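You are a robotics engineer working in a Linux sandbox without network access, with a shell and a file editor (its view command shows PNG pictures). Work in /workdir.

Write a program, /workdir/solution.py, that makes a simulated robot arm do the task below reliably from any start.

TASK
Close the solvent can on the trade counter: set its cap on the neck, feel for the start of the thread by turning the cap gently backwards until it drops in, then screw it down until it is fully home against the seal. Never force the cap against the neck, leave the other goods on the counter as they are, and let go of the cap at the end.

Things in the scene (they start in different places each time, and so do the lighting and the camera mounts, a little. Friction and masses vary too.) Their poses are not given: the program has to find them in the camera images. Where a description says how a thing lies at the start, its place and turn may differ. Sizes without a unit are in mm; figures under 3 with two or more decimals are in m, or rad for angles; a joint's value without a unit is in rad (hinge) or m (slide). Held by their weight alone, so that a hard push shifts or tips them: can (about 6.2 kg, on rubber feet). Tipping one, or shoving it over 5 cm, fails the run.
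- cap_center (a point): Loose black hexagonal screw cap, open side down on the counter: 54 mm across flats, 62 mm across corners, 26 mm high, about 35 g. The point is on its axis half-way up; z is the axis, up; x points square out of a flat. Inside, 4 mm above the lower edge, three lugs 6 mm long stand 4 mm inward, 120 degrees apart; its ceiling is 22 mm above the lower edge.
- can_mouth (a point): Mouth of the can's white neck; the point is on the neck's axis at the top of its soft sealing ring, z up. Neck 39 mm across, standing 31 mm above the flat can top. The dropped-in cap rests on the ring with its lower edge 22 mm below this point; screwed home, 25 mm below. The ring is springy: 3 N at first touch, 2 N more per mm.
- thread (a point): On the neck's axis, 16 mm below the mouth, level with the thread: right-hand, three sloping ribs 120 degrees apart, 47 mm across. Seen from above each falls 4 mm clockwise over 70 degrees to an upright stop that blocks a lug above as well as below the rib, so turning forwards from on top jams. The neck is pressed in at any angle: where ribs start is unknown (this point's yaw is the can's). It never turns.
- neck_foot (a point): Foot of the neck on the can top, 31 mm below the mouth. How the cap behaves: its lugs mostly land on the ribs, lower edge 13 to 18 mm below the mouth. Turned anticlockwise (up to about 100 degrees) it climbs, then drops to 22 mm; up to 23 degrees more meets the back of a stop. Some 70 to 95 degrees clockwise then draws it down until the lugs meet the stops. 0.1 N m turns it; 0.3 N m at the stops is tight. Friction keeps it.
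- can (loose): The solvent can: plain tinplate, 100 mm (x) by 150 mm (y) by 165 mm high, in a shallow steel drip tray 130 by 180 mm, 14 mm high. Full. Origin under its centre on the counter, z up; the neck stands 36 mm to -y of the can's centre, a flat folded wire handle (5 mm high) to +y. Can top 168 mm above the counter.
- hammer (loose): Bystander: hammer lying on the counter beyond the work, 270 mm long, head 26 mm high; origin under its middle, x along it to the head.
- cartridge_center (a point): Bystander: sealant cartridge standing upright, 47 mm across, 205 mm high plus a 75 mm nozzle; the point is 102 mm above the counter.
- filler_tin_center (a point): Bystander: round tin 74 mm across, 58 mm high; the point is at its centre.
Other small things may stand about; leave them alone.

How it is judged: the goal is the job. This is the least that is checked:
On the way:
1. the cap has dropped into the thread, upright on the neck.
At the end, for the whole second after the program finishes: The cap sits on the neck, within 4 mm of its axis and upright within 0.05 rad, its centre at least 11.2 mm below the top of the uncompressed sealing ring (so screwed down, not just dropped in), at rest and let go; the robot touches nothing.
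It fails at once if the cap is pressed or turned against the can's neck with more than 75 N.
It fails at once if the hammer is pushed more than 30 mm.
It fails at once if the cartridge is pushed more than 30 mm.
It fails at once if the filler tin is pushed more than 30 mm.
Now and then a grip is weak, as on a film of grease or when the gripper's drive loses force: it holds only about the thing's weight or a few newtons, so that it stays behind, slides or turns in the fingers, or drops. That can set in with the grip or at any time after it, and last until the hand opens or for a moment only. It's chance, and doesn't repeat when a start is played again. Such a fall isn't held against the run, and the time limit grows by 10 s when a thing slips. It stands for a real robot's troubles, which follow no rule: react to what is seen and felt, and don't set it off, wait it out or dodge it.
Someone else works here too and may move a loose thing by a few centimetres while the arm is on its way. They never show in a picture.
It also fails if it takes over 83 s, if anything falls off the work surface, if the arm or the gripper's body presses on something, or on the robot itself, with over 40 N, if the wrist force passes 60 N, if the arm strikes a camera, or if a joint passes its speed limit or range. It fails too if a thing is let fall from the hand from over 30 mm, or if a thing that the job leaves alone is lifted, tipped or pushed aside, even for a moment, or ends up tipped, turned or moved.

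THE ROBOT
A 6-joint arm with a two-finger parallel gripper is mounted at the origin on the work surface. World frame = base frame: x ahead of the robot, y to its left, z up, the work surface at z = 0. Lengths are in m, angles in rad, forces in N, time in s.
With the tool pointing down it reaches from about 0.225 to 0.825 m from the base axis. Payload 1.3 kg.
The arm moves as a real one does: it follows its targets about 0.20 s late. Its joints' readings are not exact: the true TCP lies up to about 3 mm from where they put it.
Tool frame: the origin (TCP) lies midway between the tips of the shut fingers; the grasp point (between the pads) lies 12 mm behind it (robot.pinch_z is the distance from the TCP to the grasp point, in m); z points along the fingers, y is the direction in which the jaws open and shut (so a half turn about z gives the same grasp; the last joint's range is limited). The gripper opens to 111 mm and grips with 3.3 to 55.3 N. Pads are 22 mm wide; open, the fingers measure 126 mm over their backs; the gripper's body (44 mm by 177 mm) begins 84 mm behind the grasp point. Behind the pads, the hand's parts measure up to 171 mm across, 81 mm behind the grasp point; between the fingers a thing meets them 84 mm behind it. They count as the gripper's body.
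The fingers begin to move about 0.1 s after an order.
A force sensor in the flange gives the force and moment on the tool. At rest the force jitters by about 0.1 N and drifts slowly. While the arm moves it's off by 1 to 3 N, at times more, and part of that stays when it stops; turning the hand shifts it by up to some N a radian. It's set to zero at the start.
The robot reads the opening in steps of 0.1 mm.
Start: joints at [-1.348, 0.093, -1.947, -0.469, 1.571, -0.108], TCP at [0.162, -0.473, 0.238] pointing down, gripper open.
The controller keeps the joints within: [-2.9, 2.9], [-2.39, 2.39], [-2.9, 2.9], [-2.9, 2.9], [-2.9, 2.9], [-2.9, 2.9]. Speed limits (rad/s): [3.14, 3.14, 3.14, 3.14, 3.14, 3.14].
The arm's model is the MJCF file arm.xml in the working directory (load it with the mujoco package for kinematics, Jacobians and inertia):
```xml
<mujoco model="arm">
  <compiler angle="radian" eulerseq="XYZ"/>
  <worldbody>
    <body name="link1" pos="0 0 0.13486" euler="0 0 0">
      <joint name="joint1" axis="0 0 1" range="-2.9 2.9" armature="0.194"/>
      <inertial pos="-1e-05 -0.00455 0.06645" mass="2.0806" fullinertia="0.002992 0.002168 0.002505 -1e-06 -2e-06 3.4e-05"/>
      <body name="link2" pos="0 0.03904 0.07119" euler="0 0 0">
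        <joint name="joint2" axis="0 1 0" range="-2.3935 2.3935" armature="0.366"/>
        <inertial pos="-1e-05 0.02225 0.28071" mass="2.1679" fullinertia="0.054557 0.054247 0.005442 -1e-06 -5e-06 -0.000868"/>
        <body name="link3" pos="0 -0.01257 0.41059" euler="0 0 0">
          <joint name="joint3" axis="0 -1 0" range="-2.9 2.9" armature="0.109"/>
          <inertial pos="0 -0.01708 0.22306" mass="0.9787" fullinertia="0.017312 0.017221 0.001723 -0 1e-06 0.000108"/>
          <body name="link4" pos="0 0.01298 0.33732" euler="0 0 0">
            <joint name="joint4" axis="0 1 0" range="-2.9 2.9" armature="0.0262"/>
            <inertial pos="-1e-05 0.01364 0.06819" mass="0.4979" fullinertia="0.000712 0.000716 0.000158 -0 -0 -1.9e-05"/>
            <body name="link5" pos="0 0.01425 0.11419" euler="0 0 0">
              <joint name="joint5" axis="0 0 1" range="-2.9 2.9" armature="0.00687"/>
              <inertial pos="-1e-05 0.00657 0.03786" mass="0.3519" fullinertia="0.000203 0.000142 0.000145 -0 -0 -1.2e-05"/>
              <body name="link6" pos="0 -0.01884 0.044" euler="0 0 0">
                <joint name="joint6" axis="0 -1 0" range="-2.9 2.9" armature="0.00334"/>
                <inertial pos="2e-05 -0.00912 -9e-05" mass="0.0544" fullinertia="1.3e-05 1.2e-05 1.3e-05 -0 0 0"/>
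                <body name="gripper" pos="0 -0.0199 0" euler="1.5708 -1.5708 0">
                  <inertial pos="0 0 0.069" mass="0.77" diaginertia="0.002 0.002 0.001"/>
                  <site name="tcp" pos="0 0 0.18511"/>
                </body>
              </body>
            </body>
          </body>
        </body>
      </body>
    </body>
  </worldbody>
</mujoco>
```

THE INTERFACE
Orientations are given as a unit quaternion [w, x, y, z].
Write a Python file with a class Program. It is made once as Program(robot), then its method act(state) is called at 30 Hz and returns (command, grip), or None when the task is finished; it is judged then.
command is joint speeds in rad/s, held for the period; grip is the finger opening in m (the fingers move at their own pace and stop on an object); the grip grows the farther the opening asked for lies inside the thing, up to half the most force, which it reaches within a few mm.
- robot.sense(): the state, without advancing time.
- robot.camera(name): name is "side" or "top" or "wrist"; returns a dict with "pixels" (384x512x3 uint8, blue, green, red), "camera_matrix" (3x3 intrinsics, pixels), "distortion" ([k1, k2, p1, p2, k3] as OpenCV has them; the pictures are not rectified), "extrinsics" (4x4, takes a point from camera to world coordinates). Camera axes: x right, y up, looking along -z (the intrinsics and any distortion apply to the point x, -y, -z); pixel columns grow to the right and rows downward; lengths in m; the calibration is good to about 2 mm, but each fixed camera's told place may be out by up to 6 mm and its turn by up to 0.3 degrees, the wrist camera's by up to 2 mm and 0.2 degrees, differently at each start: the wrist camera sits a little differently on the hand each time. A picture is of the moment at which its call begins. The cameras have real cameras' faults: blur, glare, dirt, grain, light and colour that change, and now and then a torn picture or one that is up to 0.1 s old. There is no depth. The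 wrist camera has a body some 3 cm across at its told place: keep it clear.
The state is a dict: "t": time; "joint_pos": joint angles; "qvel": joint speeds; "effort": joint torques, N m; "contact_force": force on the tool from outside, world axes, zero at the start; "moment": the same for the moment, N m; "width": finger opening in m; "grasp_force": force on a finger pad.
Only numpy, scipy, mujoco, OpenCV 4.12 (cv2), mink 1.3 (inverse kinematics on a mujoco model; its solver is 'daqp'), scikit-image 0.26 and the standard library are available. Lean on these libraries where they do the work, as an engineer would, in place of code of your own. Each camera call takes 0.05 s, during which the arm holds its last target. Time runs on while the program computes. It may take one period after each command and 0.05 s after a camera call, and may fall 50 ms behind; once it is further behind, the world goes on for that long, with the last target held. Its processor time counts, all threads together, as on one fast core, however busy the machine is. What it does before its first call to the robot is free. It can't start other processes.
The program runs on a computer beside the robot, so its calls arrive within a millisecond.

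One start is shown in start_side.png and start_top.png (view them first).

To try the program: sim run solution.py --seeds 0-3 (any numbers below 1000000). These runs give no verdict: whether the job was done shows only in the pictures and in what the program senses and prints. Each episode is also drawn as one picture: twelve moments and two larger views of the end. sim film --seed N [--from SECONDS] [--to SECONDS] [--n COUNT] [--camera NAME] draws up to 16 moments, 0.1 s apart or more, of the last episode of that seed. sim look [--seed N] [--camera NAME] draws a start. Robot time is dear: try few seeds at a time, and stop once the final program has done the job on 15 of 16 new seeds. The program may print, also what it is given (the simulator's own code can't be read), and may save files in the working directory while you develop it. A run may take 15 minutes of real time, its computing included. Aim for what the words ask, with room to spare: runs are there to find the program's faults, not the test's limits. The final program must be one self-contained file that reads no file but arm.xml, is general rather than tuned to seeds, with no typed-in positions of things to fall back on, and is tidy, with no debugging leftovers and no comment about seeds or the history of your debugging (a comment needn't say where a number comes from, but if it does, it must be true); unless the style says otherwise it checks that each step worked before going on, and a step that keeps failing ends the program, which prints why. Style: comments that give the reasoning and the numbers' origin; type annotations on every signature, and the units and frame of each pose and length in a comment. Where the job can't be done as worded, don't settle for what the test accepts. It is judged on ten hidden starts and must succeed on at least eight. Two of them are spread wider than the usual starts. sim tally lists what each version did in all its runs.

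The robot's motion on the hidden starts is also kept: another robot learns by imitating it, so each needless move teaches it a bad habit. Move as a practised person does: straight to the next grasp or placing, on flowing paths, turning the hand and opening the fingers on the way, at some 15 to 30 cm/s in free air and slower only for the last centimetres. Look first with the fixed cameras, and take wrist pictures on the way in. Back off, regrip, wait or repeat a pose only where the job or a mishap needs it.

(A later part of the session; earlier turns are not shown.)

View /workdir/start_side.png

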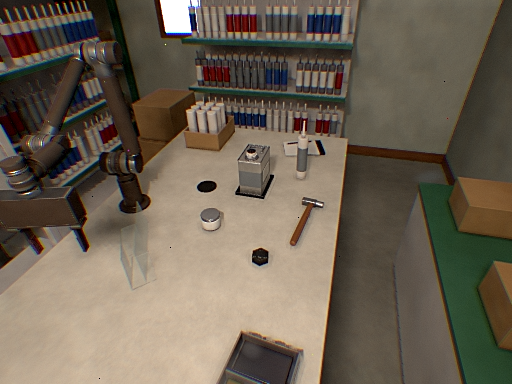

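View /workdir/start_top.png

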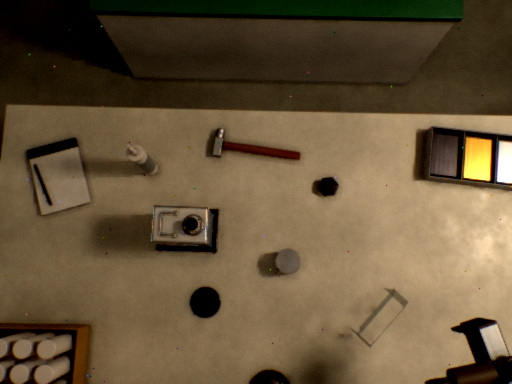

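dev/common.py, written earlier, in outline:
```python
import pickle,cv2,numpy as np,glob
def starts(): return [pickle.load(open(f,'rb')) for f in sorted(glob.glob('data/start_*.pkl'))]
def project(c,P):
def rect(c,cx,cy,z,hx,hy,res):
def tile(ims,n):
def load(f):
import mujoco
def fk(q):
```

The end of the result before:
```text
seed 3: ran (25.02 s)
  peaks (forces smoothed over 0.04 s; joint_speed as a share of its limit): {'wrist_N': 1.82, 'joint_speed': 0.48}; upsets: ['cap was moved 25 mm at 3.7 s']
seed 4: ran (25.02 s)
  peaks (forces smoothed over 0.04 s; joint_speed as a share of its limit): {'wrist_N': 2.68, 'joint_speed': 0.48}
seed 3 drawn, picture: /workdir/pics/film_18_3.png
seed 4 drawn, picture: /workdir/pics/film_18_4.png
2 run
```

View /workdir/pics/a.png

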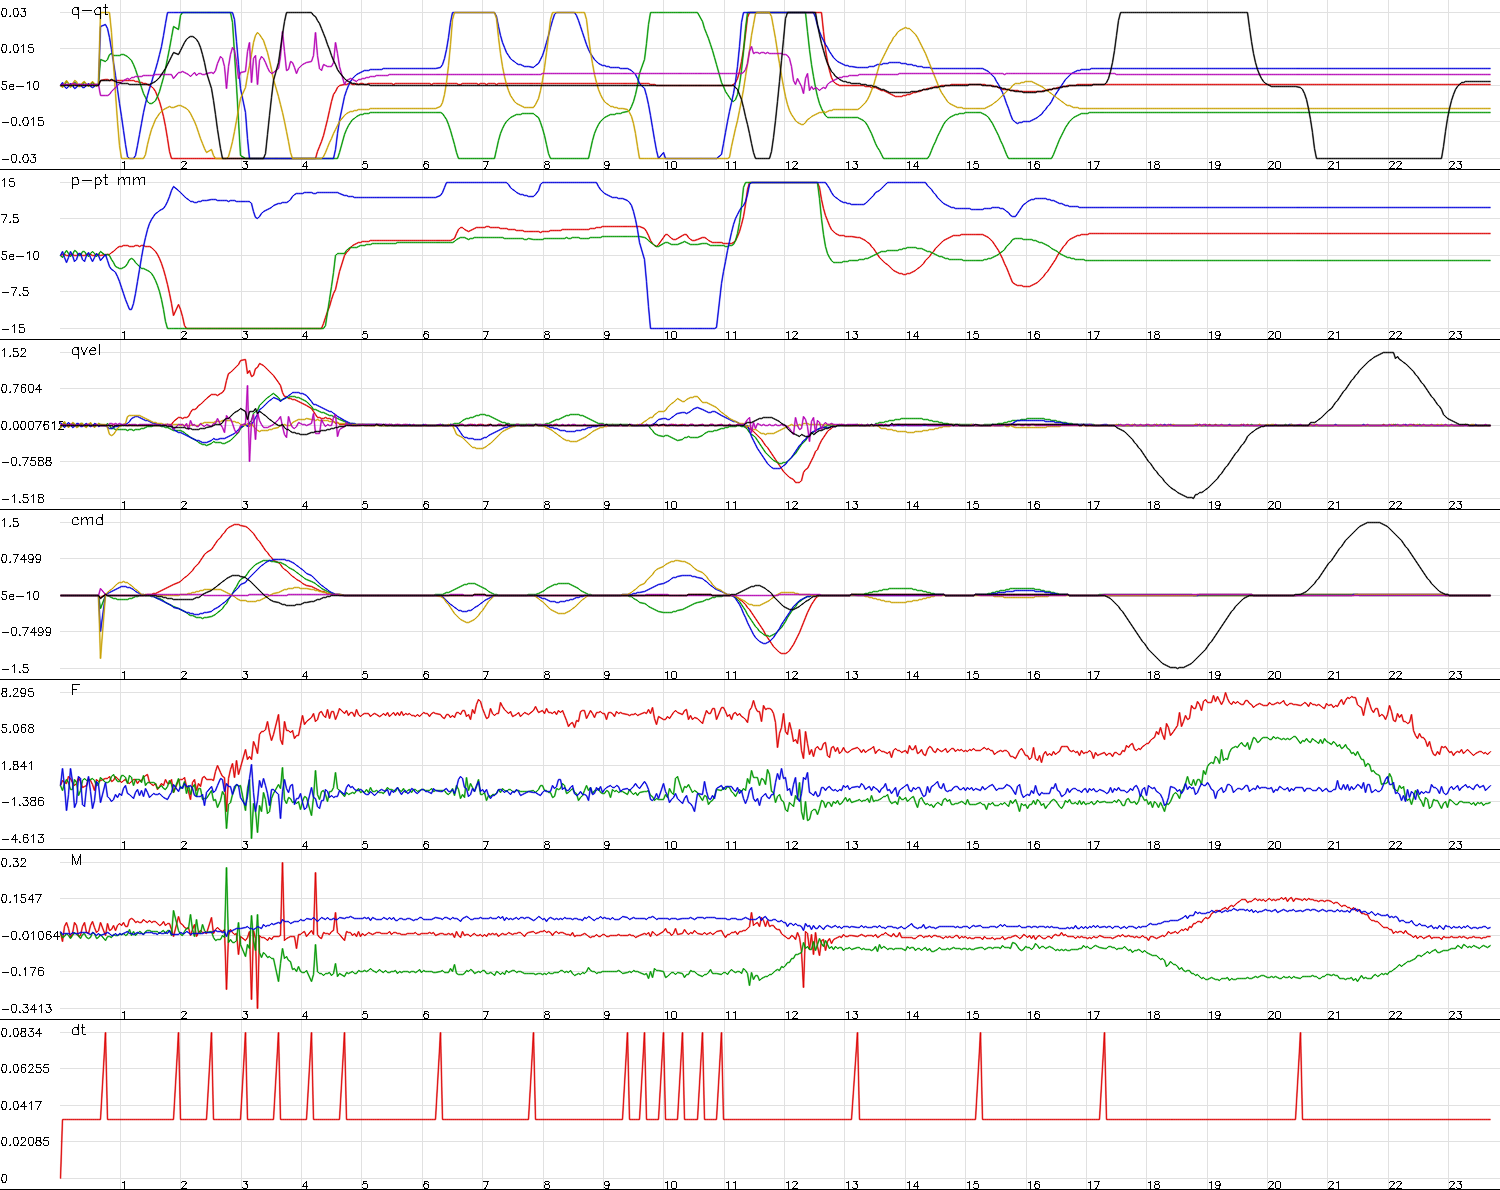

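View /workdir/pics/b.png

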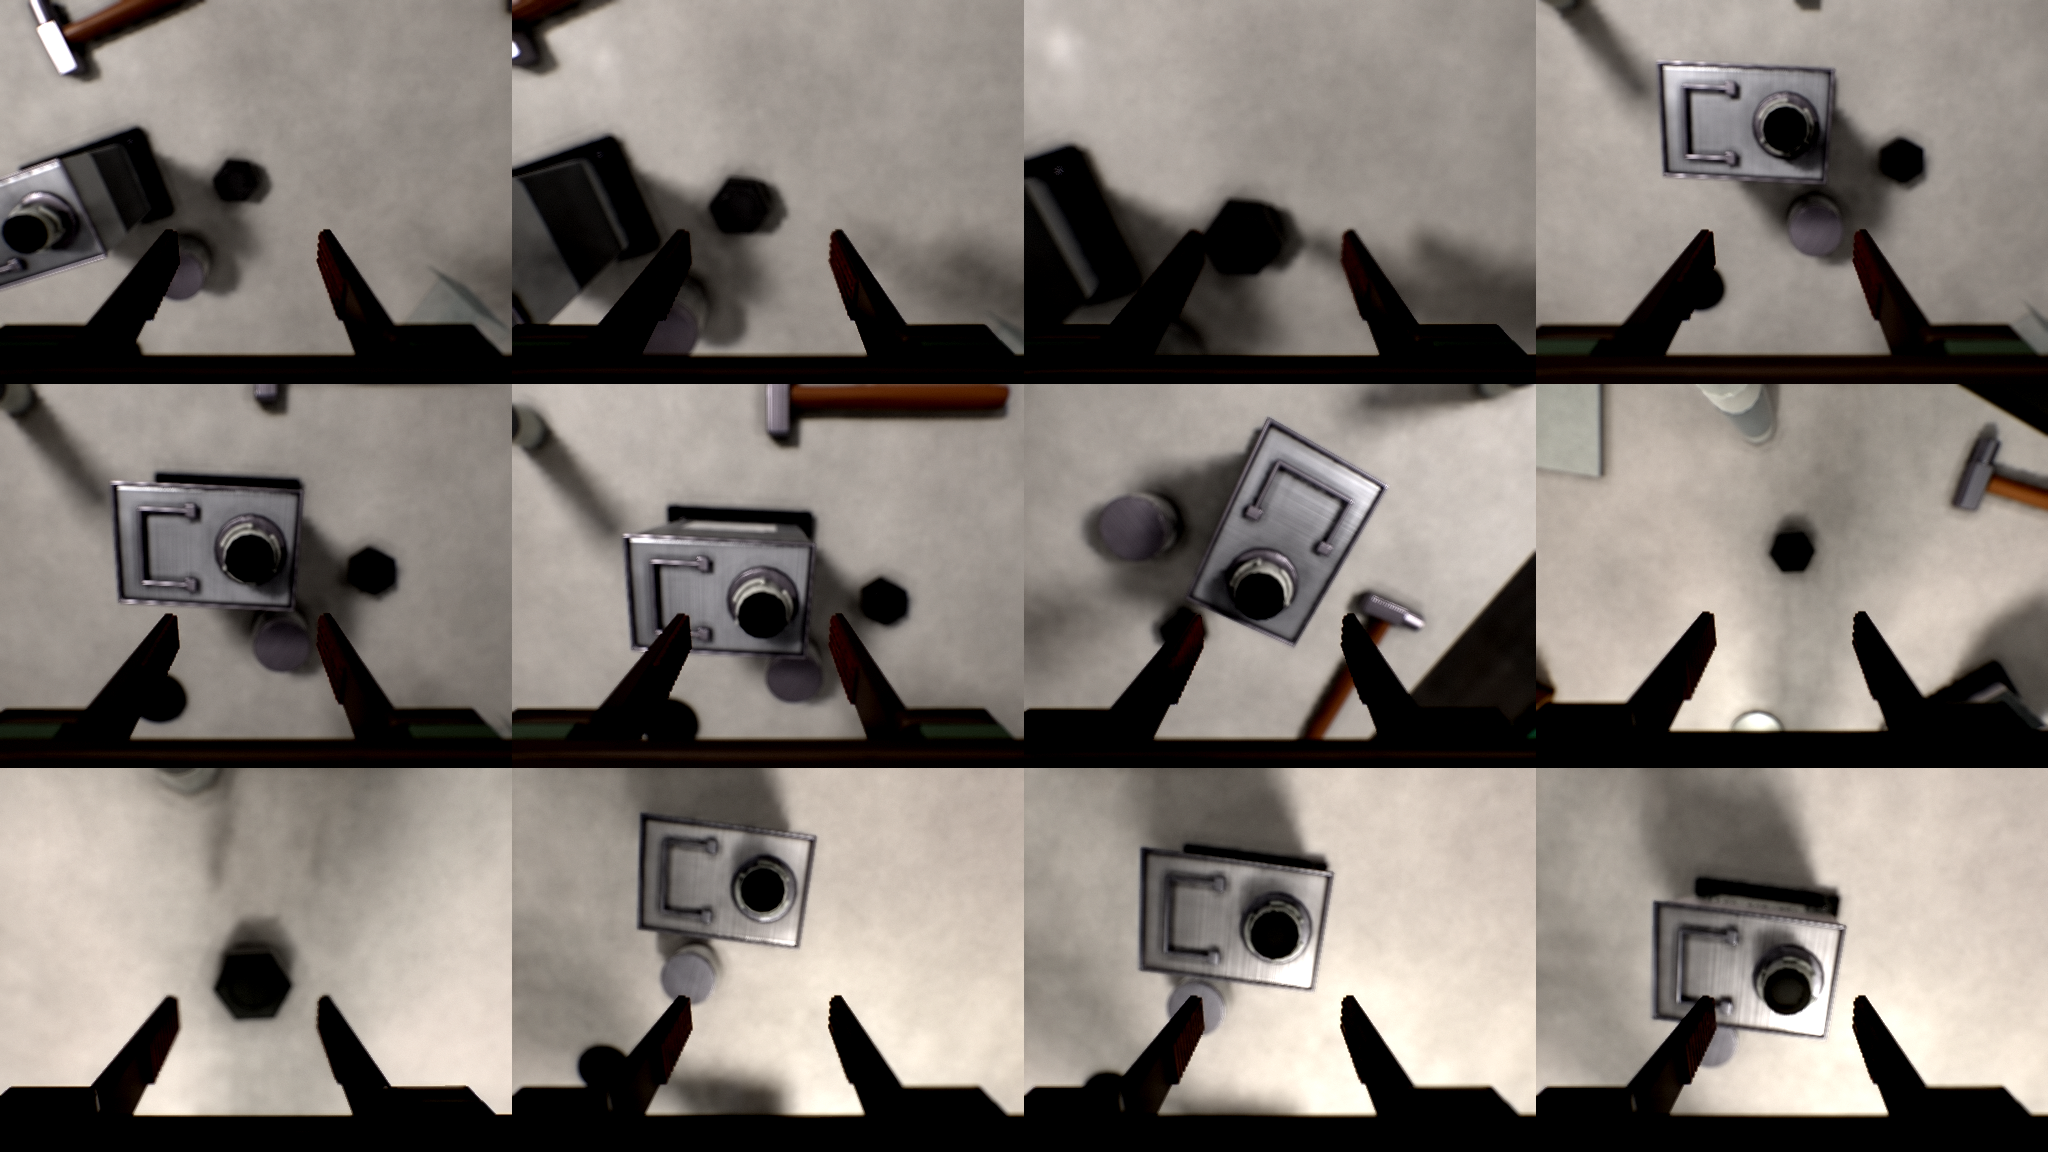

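```bash
cd /workdir; cat > dev/t4.py <<'E'
import sys,time; sys.path.insert(0,'dev')
from common import *
from scipy.optimize import least_squares
from scipy.signal import lfilter
np.set_printoptions(precision=4,suppress=True,linewidth=160)
ims=[]
for f in sorted(glob.glob('logs/e_*')):
    L=load(f);S=[l for l in L if l[0]=='s']
    t=np.array([s[1]['t'] for s in S]);g=lambda k:np.array([s[1][k] for s in S]);qt=np.array([s[3] for s in S]);q=g('joint_pos')
    for T in (0,.3,.6,6.1,7.7,9.3,13.1,15.1,17.1,20.4,23.6): i=np.searchsorted(t,T);print(T,q[i]-qt[i])
    te=np.r_[t[1:],t[-1]+1/30];tt=np.arange(0,t[-1],.002)
    kt=np.c_[te-1/30,te-1e-6].ravel();kq=np.stack([np.r_[qt[:1],qt[:-1]],qt],1).reshape(-1,6)
    def res(p):
        u=np.stack([np.interp(tt-p[0],kt,kq[:,j])-kq[0,j] for j in range(6)],1)
        for tau in p[1:]:
            a=np.exp(-.002/tau);u=lfilter([1-a],[1,-a],u,axis=0)
        r=(q-np.stack([np.interp(t,tt,u[:,j]) for j in range(6)],1))[t>2];return (r-r.mean(0))
    for p0 in ([.1,.1],[.1,.07,.03]):
        o=least_squares(lambda p:res(p).ravel(),p0,bounds=(1e-3,1));print(o.x,res(o.x).std(0))
    R=np.array([fk(a)[:3,:3] for a in q]);yaw=np.unwrap(np.arctan2(R[:,1,0],R[:,0,0]))
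    W=np.c_[g('contact_force'),g('moment')]
    for A in (np.c_[yaw*0+1,np.cos(yaw),np.sin(yaw)],np.c_[yaw*0+1,yaw],np.c_[yaw*0+1,q]):
        c=np.linalg.lstsq(A,W,rcond=None)[0];print(c,(W-A@c)[t>5].std(0))
    neck,cap=[l for l in L if l[0]=='i'][0][1:]
    C=[l[2] for l in L if l[0]=='c' and l[1]=='wrist']
    ims+=[rect(c,*neck,.199,.045,.045,.00025) for c in C[-4:]]+[(255*(rect(C[8],*cap,.026,.045,.045,.00025)/255)**.5).astype(np.uint8)]
cv2.imwrite('pics/a.png',tile(ims,5))
E
python dev/t4.py
```

View /workdir/pics/a.png

```text
0 [0. 0. 0. 0. 0. 0.]
0.3 [ 0.0001 -0.0002  0.0004 -0.0004  0.0003 -0.    ]
0.6 [ 0.0001 -0.0003  0.0004 -0.0005  0.0002 -0.    ]
6.1 [ 0.0001 -0.0112  0.0067 -0.0098  0.0044  0.    ]
7.7 [ 0.0001 -0.0117  0.0079 -0.0089  0.0038  0.    ]
9.3 [ 0.0001 -0.0115  0.0069 -0.0097  0.0045  0.    ]
13.1 [-0.0006 -0.0111  0.0068 -0.0097  0.0026 -0.0001]
15.1 [ 0.0001 -0.0113  0.0067 -0.0098  0.0044  0.    ]
17.1 [ 0.0001 -0.0113  0.0066 -0.0098  0.0046  0.    ]
20.4 [ 0.0001 -0.0112  0.0067 -0.0098  0.0046 -0.0003]
23.6 [ 0.0001 -0.0112  0.0067 -0.0098  0.0046  0.0014]
[0.091  0.1013] [0.0016 0.0025 0.0032 0.0017 0.0019 0.002 ]
[0.05   0.0716 0.0716] [0.0015 0.0025 0.0032 0.0016 0.0019 0.0019]
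[[-1.2448 -1.2471 -0.9068  0.0068  0.0299  0.0109]
 [-0.8186  1.4632 -0.0342  0.0184  0.0174 -0.0133]
 [-1.5171 -0.6394  0.1037 -0.0179  0.0248  0.0081]] [0.3832 0.3408 0.3793 0.0125 0.0069 0.0044]
[[-1.7552 -0.1248 -0.9387  0.0215  0.0412  0.0005]
 [-0.6162 -0.8425  0.0717 -0.0161  0.0092  0.009 ]] [0.5968 0.4797 0.3796 0.013  0.0101 0.0053]
[[-60.9073 -83.2468  14.1316  -9.0536   4.0227   0.1662]
 [ -1.6962   0.0977   0.0478  -0.0148   0.0265   0.0015]
 [  3.9225   7.8193  -1.9704   0.2738  -0.6092   0.0265]
 [ -3.5655  -6.5167   2.1808  -0.2431   0.5831  -0.0319]
 [  3.4774   7.0015  -2.0328   0.2489  -0.5962   0.0286]
 [ 33.6606  46.7415  -7.4019   5.5244  -1.952   -0.1396]
 [ -0.0004   1.481   -0.0652   0.0222   0.0016  -0.0142]] [0.4321 0.3657 0.3778 0.0123 0.0079 0.0045]
0 [0. 0. 0. 0. 0. 0.]
0.3 [ 0.0001 -0.0002  0.0004 -0.0004  0.0003 -0.    ]
0.6 [ 0.0001 -0.0003  0.0004 -0.0005  0.0002 -0.    ]
6.1 [ 0.0004 -0.0112  0.0067 -0.0098  0.0044 -0.    ]
7.7 [ 0.0004 -0.0117  0.0077 -0.0091  0.0044 -0.    ]
9.3 [ 0.0005 -0.0115  0.0069 -0.0098  0.0046 -0.    ]
13.1 [-0.0002 -0.0135  0.0075 -0.0101  0.0039  0.0008]
15.1 [ 0.0001 -0.0113  0.0068 -0.0098  0.0046  0.    ]
17.1 [ 0.0001 -0.0114  0.0066 -0.0098  0.0046  0.    ]
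20.4 [ 0.0001 -0.0112  0.0067 -0.0098  0.0043 -0.0007]
23.6 [ 0.0001 -0.0112  0.0067 -0.0098  0.0043  0.0015]
[0.0876 0.1061] [0.0017 0.003  0.004  0.0017 0.0027 0.0029]
[0.0449 0.0747 0.0747] [0.0017 0.003  0.004  0.0016 0.0027 0.0028]
[[ 3.4267  2.5936 -0.3492  0.1038 -0.0901  0.0481]
 [ 1.217  -3.9476 -0.0954 -0.1272 -0.0328 -0.0061]
 [ 3.9256  1.1857  0.0151  0.0327 -0.1213  0.0513]] [0.399  0.4126 0.4261 0.0172 0.0121 0.0047]
[[ 4.317  -0.4403 -0.4242  0.006  -0.114   0.0429]
 [ 2.8223  1.3839  0.0415  0.041  -0.0867  0.0399]] [0.813  0.9846 0.4287 0.0347 0.0267 0.006 ]
[[ -30.3334 -164.7245   40.0146  -12.4487    3.9185   -0.3648]
 [   3.5239   -0.9969    0.0814   -0.0461   -0.1026    0.0375]
 [   5.5011   19.6451   -6.4718    0.8387   -0.7249    0.0459]
 [  -5.0401  -15.7772    5.9508   -0.7153    0.6821   -0.0325]
 [   5.3352   18.6529   -6.3545    0.7999   -0.702     0.0385]
 [  17.3652   88.7355  -19.9197    7.1975   -1.9004    0.2275]
 [  -2.2992   -2.4619   -0.0646   -0.0774    0.0723   -0.0394]] [0.5121 0.5215 0.4128 0.0173 0.0139 0.0055]
```

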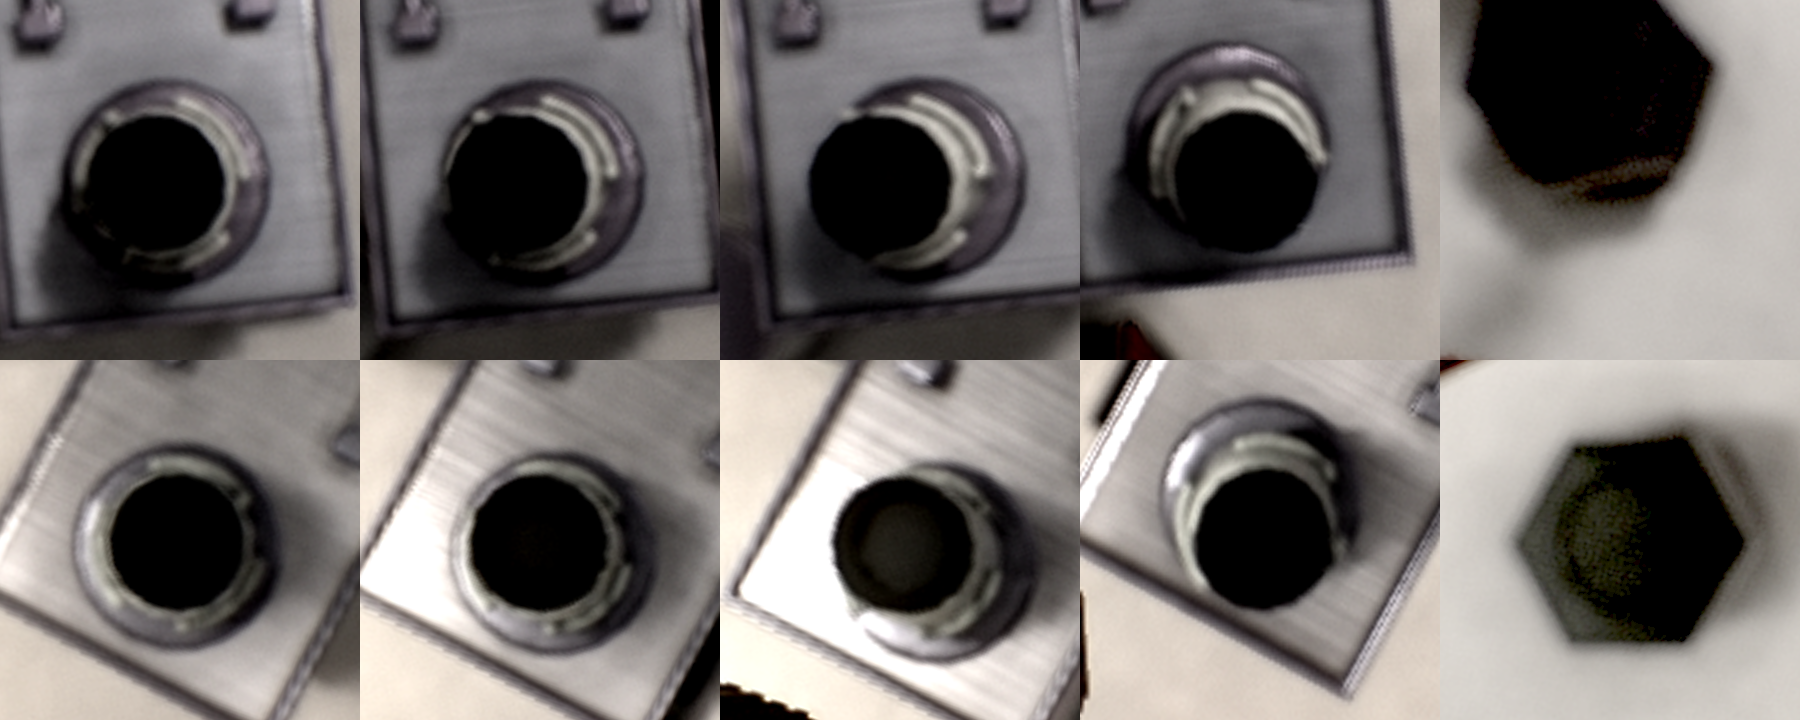

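```bash
cd /workdir; mkdir -p src; cat > src/a_head.py <<'E'
"""Close the solvent can: pick up its cap, find the thread by turning backwards, screw it home.

Lengths are in m, angles in rad, forces in N, moments in N m and times in s. Places are in the world
(base) frame unless a comment says otherwise. The hand always points straight down, so its pose is
the TCP's place and a yaw: the world heading of the tool's x axis, the side that carries the camera.
"""
from __future__ import annotations

from collections.abc import Callable, Generator
from dataclasses import dataclass
from typing import Any

import cv2
import mink
import mujoco
import numpy as np

Array = np.ndarray
Steps = Generator[Array, None, Any]  # a motion: yields one joint-speed command (rad/s) per period

# ---- Sizes from the task description (m) ----
CAP_APOTHEM = 0.027
CAP_HEIGHT = 0.026
CAN_HALF = np.array([0.050, 0.075])  # can frame, x and y
TRAY_HALF = np.array([0.065, 0.090])  # can frame, x and y
NECK_OFFSET = 0.036  # from the neck's axis to the can's centre, along the can's +y
CAN_TOP = 0.168
MOUTH_Z = CAN_TOP + 0.031
CARTRIDGE_RADIUS = 0.0235
CARTRIDGE_BODY = 0.205
CARTRIDGE_TIP = 0.280
REACH = (0.225, 0.825)  # from the base axis, tool pointing down

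# The black sealing ring as it shows in wrist pictures (m).
RING_RADIUS = 0.0175
RING_HEIGHT = 0.002


def unit(angle: float | Array) -> Array:
    """Horizontal unit vector(s) with the given heading(s), rad."""
    return np.stack([np.cos(angle), np.sin(angle)], -1)


def turned(xy: Array, angle: float) -> Array:
    """Horizontal vector(s) turned anticlockwise by `angle`, rad."""
    return xy @ np.array([unit(angle), unit(angle + np.pi / 2)])


def wrapped(angle: float, period: float) -> float:
    """The angle (rad) brought into +-period / 2."""
    return (angle + period / 2) % period - period / 2


def at_height(xy: Array, z: float | Array) -> Array:
    """Horizontal places (..., 2) and heights (...), m, broadcast into points (..., 3)."""
    return np.stack(np.broadcast_arrays(xy[..., 0], xy[..., 1], z), -1)


def grid(centre: Array, half: tuple[float, float], step: float) -> Array:
    """Horizontal places (nx, ny, 2), `step` apart, within +-`half` of `centre`; all in m."""
    axes = [c + np.arange(-h, h, step) for c, h in zip(centre, half)]
    return np.stack(np.meshgrid(*axes, indexing="ij"), -1)


E
cat > src/b_vision.py <<'E'
# ------------------------------------------------------------------------------------- seeing
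class Picture:
    """A camera picture that is read at world points, so that shapes can be matched in metres."""

    def __init__(self, shot: dict[str, Array]) -> None:
        self.matrix = shot["camera_matrix"]
        self.distortion = shot["distortion"]
        self.pose = shot["extrinsics"]  # camera to world, m
        self.eye = self.pose[:3, 3]
        # In log brightness a contrast is the same in dim and in bright light; the 20 grey levels
        # keep the grain in black areas from counting as contrast.
        grey = cv2.cvtColor(shot["pixels"], cv2.COLOR_BGR2GRAY).astype(np.float32)
        self.shade = cv2.GaussianBlur(np.log(grey + 20), (0, 0), 0.7)

    def pixels(self, points: Array) -> Array:
        """Pixel places (..., 2) of world points (..., 3), m.

        This is OpenCV's lens model, written out because cv2.projectPoints also works out Jacobians
        and is too slow for whole grids.
        """
        local = ((points - self.eye) @ self.pose[:3, :3]).astype(np.float32)
        x, y = -local[..., 0] / local[..., 2], local[..., 1] / local[..., 2]
        k1, k2, p1, p2, k3 = self.distortion.tolist()
        (fx, _, cx), (_, fy, cy), _ = self.matrix.tolist()
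        r2 = np.minimum(x * x + y * y, 1.5)  # far outside the picture the polynomial folds back
        radial = 1 + r2 * (k1 + r2 * (k2 + r2 * k3))
        return np.stack([fx * (x * radial + 2 * p1 * x * y + p2 * (r2 + 2 * x * x)) + cx,
                         fy * (y * radial + 2 * p2 * x * y + p1 * (r2 + 2 * y * y)) + cy], -1)

    def read(self, points: Array) -> Array:
        """Log brightness (...) seen at world points (..., 3), m."""
        places = self.pixels(points).reshape(-1, 2)
        rows = np.pad(places, ((0, -len(places) % 256), (0, 0))).reshape(-1, 256, 2)
        values = cv2.remap(self.shade, rows, None, cv2.INTER_LINEAR, borderMode=cv2.BORDER_REPLICATE)
        return values.ravel()[:len(places)].reshape(points.shape[:-1])

    def pixel_size(self, point: Array) -> float:
        """Width (m) of one pixel at a world point, m."""
        return float(np.linalg.norm(point - self.eye) / self.matrix[0, 0])


@dataclass
class Sighting:
    """An outline fitted to one picture."""
    xy: Array  # its axis, world, m
    yaw: float  # heading of a flat, rad (hexagons only)
    support: float  # share of the outline that has an edge where it should
    growth: float  # how much larger than drawn it looks, m


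@dataclass
class Can:
    """Where the can stands."""
    neck: Array  # the neck's axis, world x and y, m
    yaw: float  # heading of the can's x axis, rad

    def distance(self, xy: Array, half: Array) -> Array:
        """Signed distance (m) of world places from a rectangle about the can's centre."""
        beyond = np.abs(turned(xy - self.neck, -self.yaw) - [0, NECK_OFFSET]) - half
        return np.linalg.norm(np.maximum(beyond, 0), axis=-1) + np.minimum(beyond.max(-1), 0)


# (axis xy in m, yaw in rad) -> points on the outline (n, 3), m, and their outward normals (n, 2)
Outline = Callable[[Array, float], tuple[Array, Array]]


def prism_outline(eye: Array, xy: Array, rim: Array, normals: Array,
                  bottom: float, top: float) -> tuple[Array, Array]:
    """Silhouette of an upright prism: the lower edge of sides facing `eye`, else the upper edge."""
    facing = np.sum((eye[:2] - xy - rim) * normals, -1) > 0
    return at_height(xy + rim, np.where(facing, bottom, top)), normals


def cap_outline(eye: Array, lower_edge: float) -> Outline:
    """The upright cap with its lower edge at the given height (m), seen from `eye`."""
    def outline(xy: Array, yaw: float) -> tuple[Array, Array]:
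        heading = np.repeat(yaw + np.arange(6) * np.pi / 3, 8)
        along = np.tile(np.linspace(-0.012, 0.012, 8), 6)  # a side is 31 mm; corners are blurred
        rim = CAP_APOTHEM * unit(heading) + along[:, None] * unit(heading + np.pi / 2)
        return prism_outline(eye, xy, rim, unit(heading), lower_edge, lower_edge + CAP_HEIGHT)
    return outline


def ring_outline(eye: Array) -> Outline:
    """The black sealing ring on the can's mouth, seen from `eye`."""
    def outline(xy: Array, yaw: float) -> tuple[Array, Array]:
        normals = unit(np.arange(48) * np.pi / 24)
        return prism_outline(eye, xy, RING_RADIUS * normals, normals, MOUTH_Z - RING_HEIGHT, MOUTH_Z)
    return outline


def fit_outline(picture: Picture, outline: Outline, xy: Array, yaw: float) -> Sighting:
    """Pull an outline onto the dark-to-light edges near it, from a guess good to about 6 mm."""
    pixel = picture.pixel_size(outline(xy, yaw)[0].mean(0))
    growth, support = 0.0, 0.0
    for reach in (0.008, 0.005, 0.003, 0.002):
        points, normals = outline(xy, yaw)
        step = pixel / 2
        count = max(int(reach / step), 4) + 2
        offsets = growth + step * np.arange(-count, count + 1)
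        profiles = picture.read(points[:, None] + offsets[:, None] * at_height(normals, 0.0)[:, None])
        slopes = profiles[:, 2:] - profiles[:, :-2]
        rows, peak = np.arange(len(points)), slopes[:, 1:-1].argmax(1) + 1
        before, strength, after = (slopes[rows, peak + k] for k in (-1, 0, 1))
        fraction = (after - before) / np.maximum(2 * (2 * strength - before - after), 1e-6)
        edges = offsets[peak + 1] + step * np.clip(fraction, -1, 1)
        found = (strength > 0.05) & (strength >= np.maximum(before, after))

        # Each edge's offset is linear in a shift, a turn (as arc length at the rim) and a growth.
        arms = points[:, :2] - xy
        turning = (arms[:, 0] * normals[:, 1] - arms[:, 1] * normals[:, 0]) / CAP_APOTHEM
        design = np.c_[normals, turning, np.ones(len(points))]
        trust = found * np.minimum(strength, 0.25) / 0.25
        weights = trust
        for _ in range(5):
            normal = design.T @ (design * weights[:, None]) + np.diag([0.01, 0.01, 0.01, 1.0])
            change = np.linalg.solve(normal, design.T @ (weights * edges))
            misfit = edges - design @ change
            weights = trust / (1 + (misfit / (0.7 * pixel)) ** 2)
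        xy, yaw, growth = xy + change[:2], yaw + change[2] / CAP_APOTHEM, change[3]
        support = np.mean(found & (np.abs(misfit) < max(0.6 * pixel, 0.0008)))
    return Sighting(xy, float(yaw), float(support), float(growth))


def dark_spots(picture: Picture, places: Array, z: float, inner: float, outer: float,
               count: int) -> list[tuple[Array, float]]:
    """The `count` places of a grid, at height `z`, that best look dark within radius `inner` and
    light all round at radius `outer` (all in m), each with that contrast."""
    step = places[1, 0, 0] - places[0, 0, 0]
    plan = picture.read(at_height(places, z))
    side = int(round(1.6 * inner / step)) | 1
    margin = int(np.ceil(outer / step))
    padded = np.pad(cv2.blur(plan, (3, 3)), margin, mode="edge")
    shifts = margin + np.round(unit(np.arange(12) * np.pi / 6) * outer / step).astype(int)
    ring = np.sort([padded[i:i + plan.shape[0], j:j + plan.shape[1]] for i, j in shifts], axis=0)
    # The ring's darker parts decide, bar the darkest: one dark neighbour is allowed.
    contrast = ring[1:5].mean(0) - cv2.blur(plan, (side, side))
    peaks = np.argwhere((contrast == cv2.dilate(contrast, np.ones((9, 9)))) & (contrast > 0.05))
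    peaks = peaks[np.argsort(-contrast[tuple(peaks.T)])[:count]]
    return [(places[i, j], float(contrast[i, j])) for i, j in peaks]


def find_can(picture: Picture, places: Array) -> Can | None:
    """The can in a picture from above: a dark mouth with the top's four edges about it."""
    along = np.linspace(-0.85, 0.85, 8)[:, None]
    normals = unit(np.arange(4) * np.pi / 2)[:, None]
    sides = (normals + along * turned(normals, np.pi / 2)) * CAN_HALF + [0, NECK_OFFSET]
    probes = sides[:, :, None] + normals[:, :, None] * np.linspace(-0.006, 0.006, 5)[:, None]
    yaws = np.radians(np.arange(0, 360, 4))
    probes = np.array([turned(probes, yaw) for yaw in yaws])  # yaw, side, along, across, xy
    best, best_score = None, 0.04
    for neck, contrast in dark_spots(picture, places, MOUTH_Z, 0.014, 0.024, 10):
        steps = np.diff(picture.read(at_height(neck + probes, CAN_TOP)), axis=-1)
        edges = np.abs(np.median(steps, axis=2)).max(-1)
        # A geometric mean, as all four sides have to be there.
        scores = np.exp(np.log(edges + 0.01).mean(-1)) * np.sqrt(min(contrast, 0.6))
        if scores.max() > best_score:
            best, best_score = Can(neck, float(yaws[scores.argmax()])), scores.max()
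    return best


def find_cap(picture: Picture, places: Array, lower_edge: float, count: int,
             can: Can | None = None) -> Sighting | None:
    """The upright cap with its lower edge at the given height (m), among the `count` darkest spots
    of a grid. Spots that belong to `can` are passed over."""
    outline = cap_outline(picture.eye, lower_edge)
    middle = lower_edge + CAP_HEIGHT / 2
    best, best_score = None, 0.0
    for xy, contrast in dark_spots(picture, places, middle, 0.024, 0.041, count):
        if can is not None:
            on_top = xy + (picture.eye[:2] - xy) * (CAN_TOP - middle) / (picture.eye[2] - middle)
            if can.distance(on_top, CAN_HALF) < 0 or can.distance(xy, TRAY_HALF) < 0:
                continue
        # Between the radii of flats and corners, the brightness peaks six times: at the flats.
        angles = np.arange(72) * np.pi / 36
        rim = picture.read(at_height(xy + 0.030 * unit(angles), middle))
        seen = fit_outline(picture, outline, xy, np.angle(rim @ np.exp(6j * angles)) / 6)
        if seen.support < 0.8:
            other = fit_outline(picture, outline, seen.xy, seen.yaw + np.pi / 6)
            seen = max(seen, other, key=lambda fit: fit.support)
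        score = seen.support ** 2 * contrast
        if seen.support > 0.6 and abs(seen.growth) < 0.0035 and contrast > 0.3 and score > best_score:
            best, best_score = seen, score
    return best


def find_mouth(picture: Picture, near: Array) -> Sighting | None:
    """The can's mouth in a wrist picture, within 7 cm of `near` (world x and y, m)."""
    spots = dark_spots(picture, grid(near, (0.07, 0.07), 0.0015), MOUTH_Z, 0.014, 0.0215, 2)
    fits = [fit_outline(picture, ring_outline(picture.eye), xy, 0.0) for xy, _ in spots]
    fits = [fit for fit in fits if fit.support > 0.7 and abs(fit.growth) < 0.0015]
    return max(fits, key=lambda fit: fit.support, default=None)


def find_cartridge(pictures: list[Picture], places: Array, can: Can) -> Array:
    """World x and y (m) of the place where both fixed cameras see an upright rod of the
    cartridge's width: a grey label between white ends."""
    places = places[can.distance(places, TRAY_HALF) > CARTRIDGE_RADIUS / 2]
    across = np.array([-0.031, -0.015, 0.0, 0.015, 0.031])
    heights = np.array([0.05, 0.08, 0.11, 0.14, 0.19])
    scores = []
    for picture in pictures:
        sight = places - picture.eye[:2]
        sideways = turned(sight / np.linalg.norm(sight, axis=1, keepdims=True), np.pi / 2)
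        xy = places[:, None] + across[:, None] * sideways[:, None]
        shade = picture.read(at_height(xy[:, :, None], heights))  # place, across, height
        label = shade[:, :, :-1]
        flanks = np.minimum(label[:, 0] - label[:, 1], label[:, 4] - label[:, 3])
        collar = shade[:, 2, -1] - label[:, 2].mean(-1)
        evenness = np.ptp(label[:, 2], axis=-1)
        scores.append(np.clip(flanks, -0.1, 0.2).mean(-1) + 0.5 * np.clip(collar, -0.3, 0.25) - 0.3 * evenness)
    return places[np.argmax(np.min(scores, axis=0) + np.mean(scores, axis=0))]


E
cat > dev/t5.py <<'E'
import sys,time; sys.path.insert(0,'dev')
from common import *
exec(open('src/a_head.py').read()+open('src/b_vision.py').read())
np.set_printoptions(precision=4,suppress=True,linewidth=160)
G=grid((.53,0),(.32,.5),.003);G2=grid((.53,0),(.3,.55),.007)
for k,d in enumerate(starts()):
    t=time.time();p=Picture(d['top'][0]);can=find_can(p,G);t1=time.time();c=find_cap(p,G,0,6,can);t2=time.time()
    print(k,can.neck,c,find_cartridge([p,Picture(d['side'][0])],G2,can),np.diff([t,t1,t2,time.time()]))
for f in sorted(glob.glob('logs/e_*')):
    L=load(f);neck,cap=[l for l in L if l[0]=='i'][0][1:]
    for l in L:
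        if l[0]=='c' and l[1]=='wrist':
            t=time.time();p=Picture(l[2]);c=find_cap(p,grid(cap,(.08,.08),.002),0,2);m=find_mouth(p,neck)
            print(round(l[3]['t'],1),fk(l[3]['joint_pos'])[:3,3],c and (c.xy,round(np.degrees(c.yaw)%60,1),round(c.support,2),round(c.growth*1e3,2)),'|',m and (m.xy,round(m.support,2),round(m.growth*1e3,2)),round(time.time()-t,3))
E
python dev/t5.py
```

```text
0 [0.531 0.211] Sighting(xy=array([ 0.563 , -0.1468]), yaw=0.4180449197420329, support=0.875, growth=-2.8960383220888495e-05) [0.636 0.381] [0.0232 0.0261 0.045 ]
1 [ 0.645 -0.152] Sighting(xy=array([0.527 , 0.1628]), yaw=0.17261183865450297, support=1.0, growth=-0.001206384346484357) [0.622 0.332] [0.0196 0.0129 0.034 ]
2 [0.555 0.172] Sighting(xy=array([ 0.7128, -0.0401]), yaw=-0.4500104965589534, support=0.9791666666666666, growth=-0.0007226759926981171) [0.615 0.374] [0.0186 0.0152 0.0331]
3 [0.534 0.082] Sighting(xy=array([ 0.5143, -0.1074]), yaw=0.6907333751764696, support=1.0, growth=-0.0004120104066340869) [0.65  0.374] [0.0194 0.0178 0.0337]
4 [ 0.507 -0.224] Sighting(xy=array([0.4855, 0.29  ]), yaw=-0.3006030813370645, support=0.9583333333333334, growth=-0.0014451980457645935) [0.629 0.416] [0.0192 0.0123 0.0341]
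5 [ 0.429 -0.164] Sighting(xy=array([0.5616, 0.2799]), yaw=0.5054838783979412, support=1.0, growth=-0.0005014545486564066) [0.685 0.374] [0.0192 0.0125 0.033 ]
6 [ 0.531 -0.167] Sighting(xy=array([0.429 , 0.2419]), yaw=0.11599438706404497, support=1.0, growth=-0.0003488996473959733) [0.678 0.374] [0.0187 0.0122 0.0338]
7 [0.525 0.166] Sighting(xy=array([ 0.5742, -0.1116]), yaw=-0.3324122097851168, support=0.9375, growth=-0.0012123167314717384) [0.629 0.353] [0.0187 0.015  0.0324]
8 [ 0.51 -0.2 ] Sighting(xy=array([0.6152, 0.168 ]), yaw=-0.3247529631379553, support=0.9791666666666666, growth=-0.0014933486739869355) [0.65  0.423] [0.0185 0.015  0.034 ]
9 [ 0.519 -0.182] Sighting(xy=array([0.4799, 0.1825]), yaw=0.34490408054678867, support=1.0, growth=0.00015947245001458053) [0.608 0.353] [0.0193 0.0127 0.0327]
10 [ 0.507 -0.266] Sighting(xy=array([0.5147, 0.1725]), yaw=-0.4015258161023993, support=1.0, growth=-0.0016807335650220103) [0.671 0.388] [0.0186 0.0095 0.0341]
11 [0.363 0.235] Sighting(xy=array([ 0.521 , -0.1315]), yaw=-0.021894358707559763, support=0.9583333333333334, growth=-0.001524694235539649) [0.608 0.367] [0.0187 0.0127 0.0358]
12 [ 0.411 -0.11 ] Sighting(xy=array([0.5334, 0.3004]), yaw=-0.08141220327941784, support=0.9791666666666666, growth=-0.0005365413321426308) [0.587 0.395] [0.0194 0.0127 0.0352]
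13 [ 0.519 -0.179] Sighting(xy=array([0.5864, 0.3134]), yaw=0.35995587320944256, support=0.8958333333333334, growth=-0.0002667296061229009) [0.643 0.381] [0.0191 0.0157 0.0327]
14 [ 0.441 -0.068] Sighting(xy=array([0.4666, 0.254 ]), yaw=-0.06929334220493812, support=1.0, growth=-0.0011603074471065393) [0.629 0.402] [0.0186 0.0175 0.0339]
15 [0.459 0.214] Sighting(xy=array([ 0.5007, -0.2017]), yaw=0.45714084180251, support=0.9166666666666666, growth=-0.000843361101912335) [0.538 0.374] [0.0187 0.0152 0.0327]
1.9 [ 0.1626 -0.471   0.2714] None | None 0.009
2.4 [ 0.2037 -0.4305  0.2704] None | None 0.008
3.0 [ 0.2916 -0.3424  0.2709] None | None 0.005
3.5 [ 0.3945 -0.2291  0.2698] (array([ 0.5083, -0.105 ]), np.float64(39.7), 0.75, -1.0) | None 0.008
4.1 [ 0.476  -0.1423  0.2708] (array([ 0.4954, -0.0821]), np.float64(40.4), 0.67, -0.54) | None 0.008
4.6 [ 0.5104 -0.1131  0.2704] (array([ 0.496 , -0.0822]), np.float64(41.6), 0.62, -1.18) | None 0.008
6.2 [ 0.513  -0.1112  0.2706] (array([ 0.496 , -0.0817]), np.float64(40.6), 0.6, -1.13) | None 0.011
7.8 [ 0.515  -0.1119  0.1606] None | None 0.011
9.3 [ 0.5161 -0.1122  0.08  ] None | None 0.008
9.6 [ 0.516  -0.1122  0.0799] None | None 0.008
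9.9 [ 0.5123 -0.111   0.0913] (array([ 0.4964, -0.0816]), np.float64(39.9), 0.6, -0.58) | None 0.008
10.2 [ 0.5128 -0.1111  0.1398] None | None 0.009
10.6 [ 0.5126 -0.1111  0.2058] (array([ 0.4969, -0.081 ]), np.float64(40.5), 0.62, -1.81) | None 0.008
10.9 [ 0.5119 -0.1108  0.2606] (array([ 0.4958, -0.0817]), np.float64(40.4), 0.69, -1.14) | None 0.011
13.1 [0.4705 0.071  0.2801] (array([ 0.4978, -0.0833]), np.float64(42.8), 0.73, -0.93) | (array([0.5298, 0.0801]), 0.92, -0.5) 0.008
15.2 [0.5006 0.0763 0.2503] (array([ 0.498 , -0.0835]), np.float64(44.0), 0.81, -0.26) | (array([0.5301, 0.0799]), 0.83, -0.29) 0.007
17.2 [0.5403 0.0823 0.2408] (array([ 0.4983, -0.0836]), np.float64(42.9), 0.88, -1.14) | (array([0.5303, 0.0796]), 0.96, -0.14) 0.007
20.5 [0.5403 0.0823 0.2407] None | (array([0.532 , 0.0801]), 0.88, -0.18) 0.01
1.9 [ 0.1623 -0.4696  0.2741] None | None 0.003
2.4 [ 0.2109 -0.3855  0.2712] None | None 0.005
3.0 [ 0.3144 -0.2009  0.271 ] None | None 0.005
3.5 [0.4306 0.0276 0.2701] (array([0.5602, 0.2765]), np.float64(31.5), 0.75, -3.3) | None 0.008
4.1 [0.5228 0.2069 0.2728] (array([0.5636, 0.2774]), np.float64(29.4), 0.75, -2.02) | None 0.005
4.6 [0.5596 0.2793 0.2726] (array([0.5651, 0.2773]), np.float64(30.5), 0.67, -1.68) | None 0.005
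6.2 [0.5659 0.2815 0.2718] (array([0.5652, 0.2772]), np.float64(29.2), 0.73, -1.31) | None 0.005
7.8 [0.5678 0.2823 0.162 ] (array([0.5653, 0.2782]), np.float64(28.9), 0.69, -1.94) | None 0.005
9.3 [0.5689 0.2827 0.0815] (array([0.5639, 0.2775]), np.float64(29.0), 0.6, -3.08) | None 0.008
9.6 [0.5688 0.2827 0.0814] None | None 0.008
9.9 [0.5651 0.2808 0.0906] (array([0.5644, 0.278 ]), np.float64(29.2), 0.62, -2.55) | None 0.008
10.2 [0.5663 0.2812 0.1412] (array([0.5653, 0.2784]), np.float64(29.0), 0.71, -1.82) | None 0.008
10.6 [0.5662 0.2811 0.2076] (array([0.5651, 0.2777]), np.float64(28.9), 0.67, -1.63) | None 0.005
10.9 [0.5655 0.2809 0.2626] (array([0.5654, 0.2775]), np.float64(29.0), 0.77, -1.32) | None 0.005
13.1 [ 0.3664 -0.141   0.2804] None | (array([ 0.4272, -0.1655]), 1.0, -0.83) 0.005
15.2 [ 0.3949 -0.1517  0.2494] None | (array([ 0.4275, -0.1657]), 1.0, -0.68) 0.005
17.2 [ 0.4324 -0.1661  0.2398] None | (array([ 0.4283, -0.1664]), 1.0, -0.68) 0.005
20.5 [ 0.4324 -0.1661  0.2398] None | (array([ 0.4289, -0.1651]), 1.0, -0.55) 0.005
```

```bash
cd /workdir; cat > dev/t6.py <<'E'
import sys,time; sys.path.insert(0,'dev')
from common import *
exec(open('src/a_head.py').read()+open('src/b_vision.py').read())
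ims=[]
def overlay(shot,p,pts,half=55,Z=4):
    uv=p.pixels(pts);c=uv.mean(0).round().astype(int)
    im=cv2.getRectSubPix(shot['pixels'],(2*half+1,)*2,tuple(map(float,c)));im=(255*(im/255)**.5).astype(np.uint8)
    im=cv2.resize(im,None,fx=Z,fy=Z,interpolation=cv2.INTER_CUBIC)
    for u in uv: cv2.circle(im,tuple(np.round((u-c+half+.5)*Z-.5).astype(int).tolist()),1,(0,0,255),-1)
    return im
for f,g in zip(sorted(glob.glob('logs/e_*')),(((.496,-.082),.7),((.5652,.2775),.5))):
    L=load(f);C=[l[2] for l in L if l[0]=='c' and l[1]=='wrist']
    for c in (C[6],C[7],C[8],C[11]):
        p=Picture(c);o=cap_outline(p.eye,0);s=fit_outline(p,o,np.array(g[0]),g[1]);print(s)
        ims.append(overlay(c,p,o(s.xy,s.yaw)[0]))
cv2.imwrite('pics/a.png',tile(ims,4))
E
python dev/t6.py
```

View /workdir/pics/a.png

```text
Sighting(xy=array([ 0.49594421, -0.08172631]), yaw=0.6984644504379448, support=0.5625, growth=-0.0010985751196015967)
Sighting(xy=array([ 0.49647491, -0.08167098]), yaw=0.7115334195776651, support=0.5833333333333334, growth=-0.0009730254177547698)
Sighting(xy=array([ 0.49657942, -0.08179105]), yaw=0.7054701952748518, support=0.4375, growth=-0.0006390913281912663)
Sighting(xy=array([ 0.49650892, -0.08133486]), yaw=0.6732240296967537, support=0.4166666666666667, growth=-0.0011017276781087632)
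Sighting(xy=array([0.56522816, 0.27720193]), yaw=0.5067235712124909, support=0.7291666666666666, growth=-0.0013240324929925914)
Sighting(xy=array([0.56524604, 0.27822465]), yaw=0.504053806724141, support=0.6875, growth=-0.0019417091988230982)
Sighting(xy=array([0.56451954, 0.27783878]), yaw=0.5092438527580946, support=0.5416666666666666, growth=-0.002590332296122859)
Sighting(xy=array([0.56523921, 0.27838329]), yaw=0.5094856873276818, support=0.6875, growth=-0.0017916355560616813)
```

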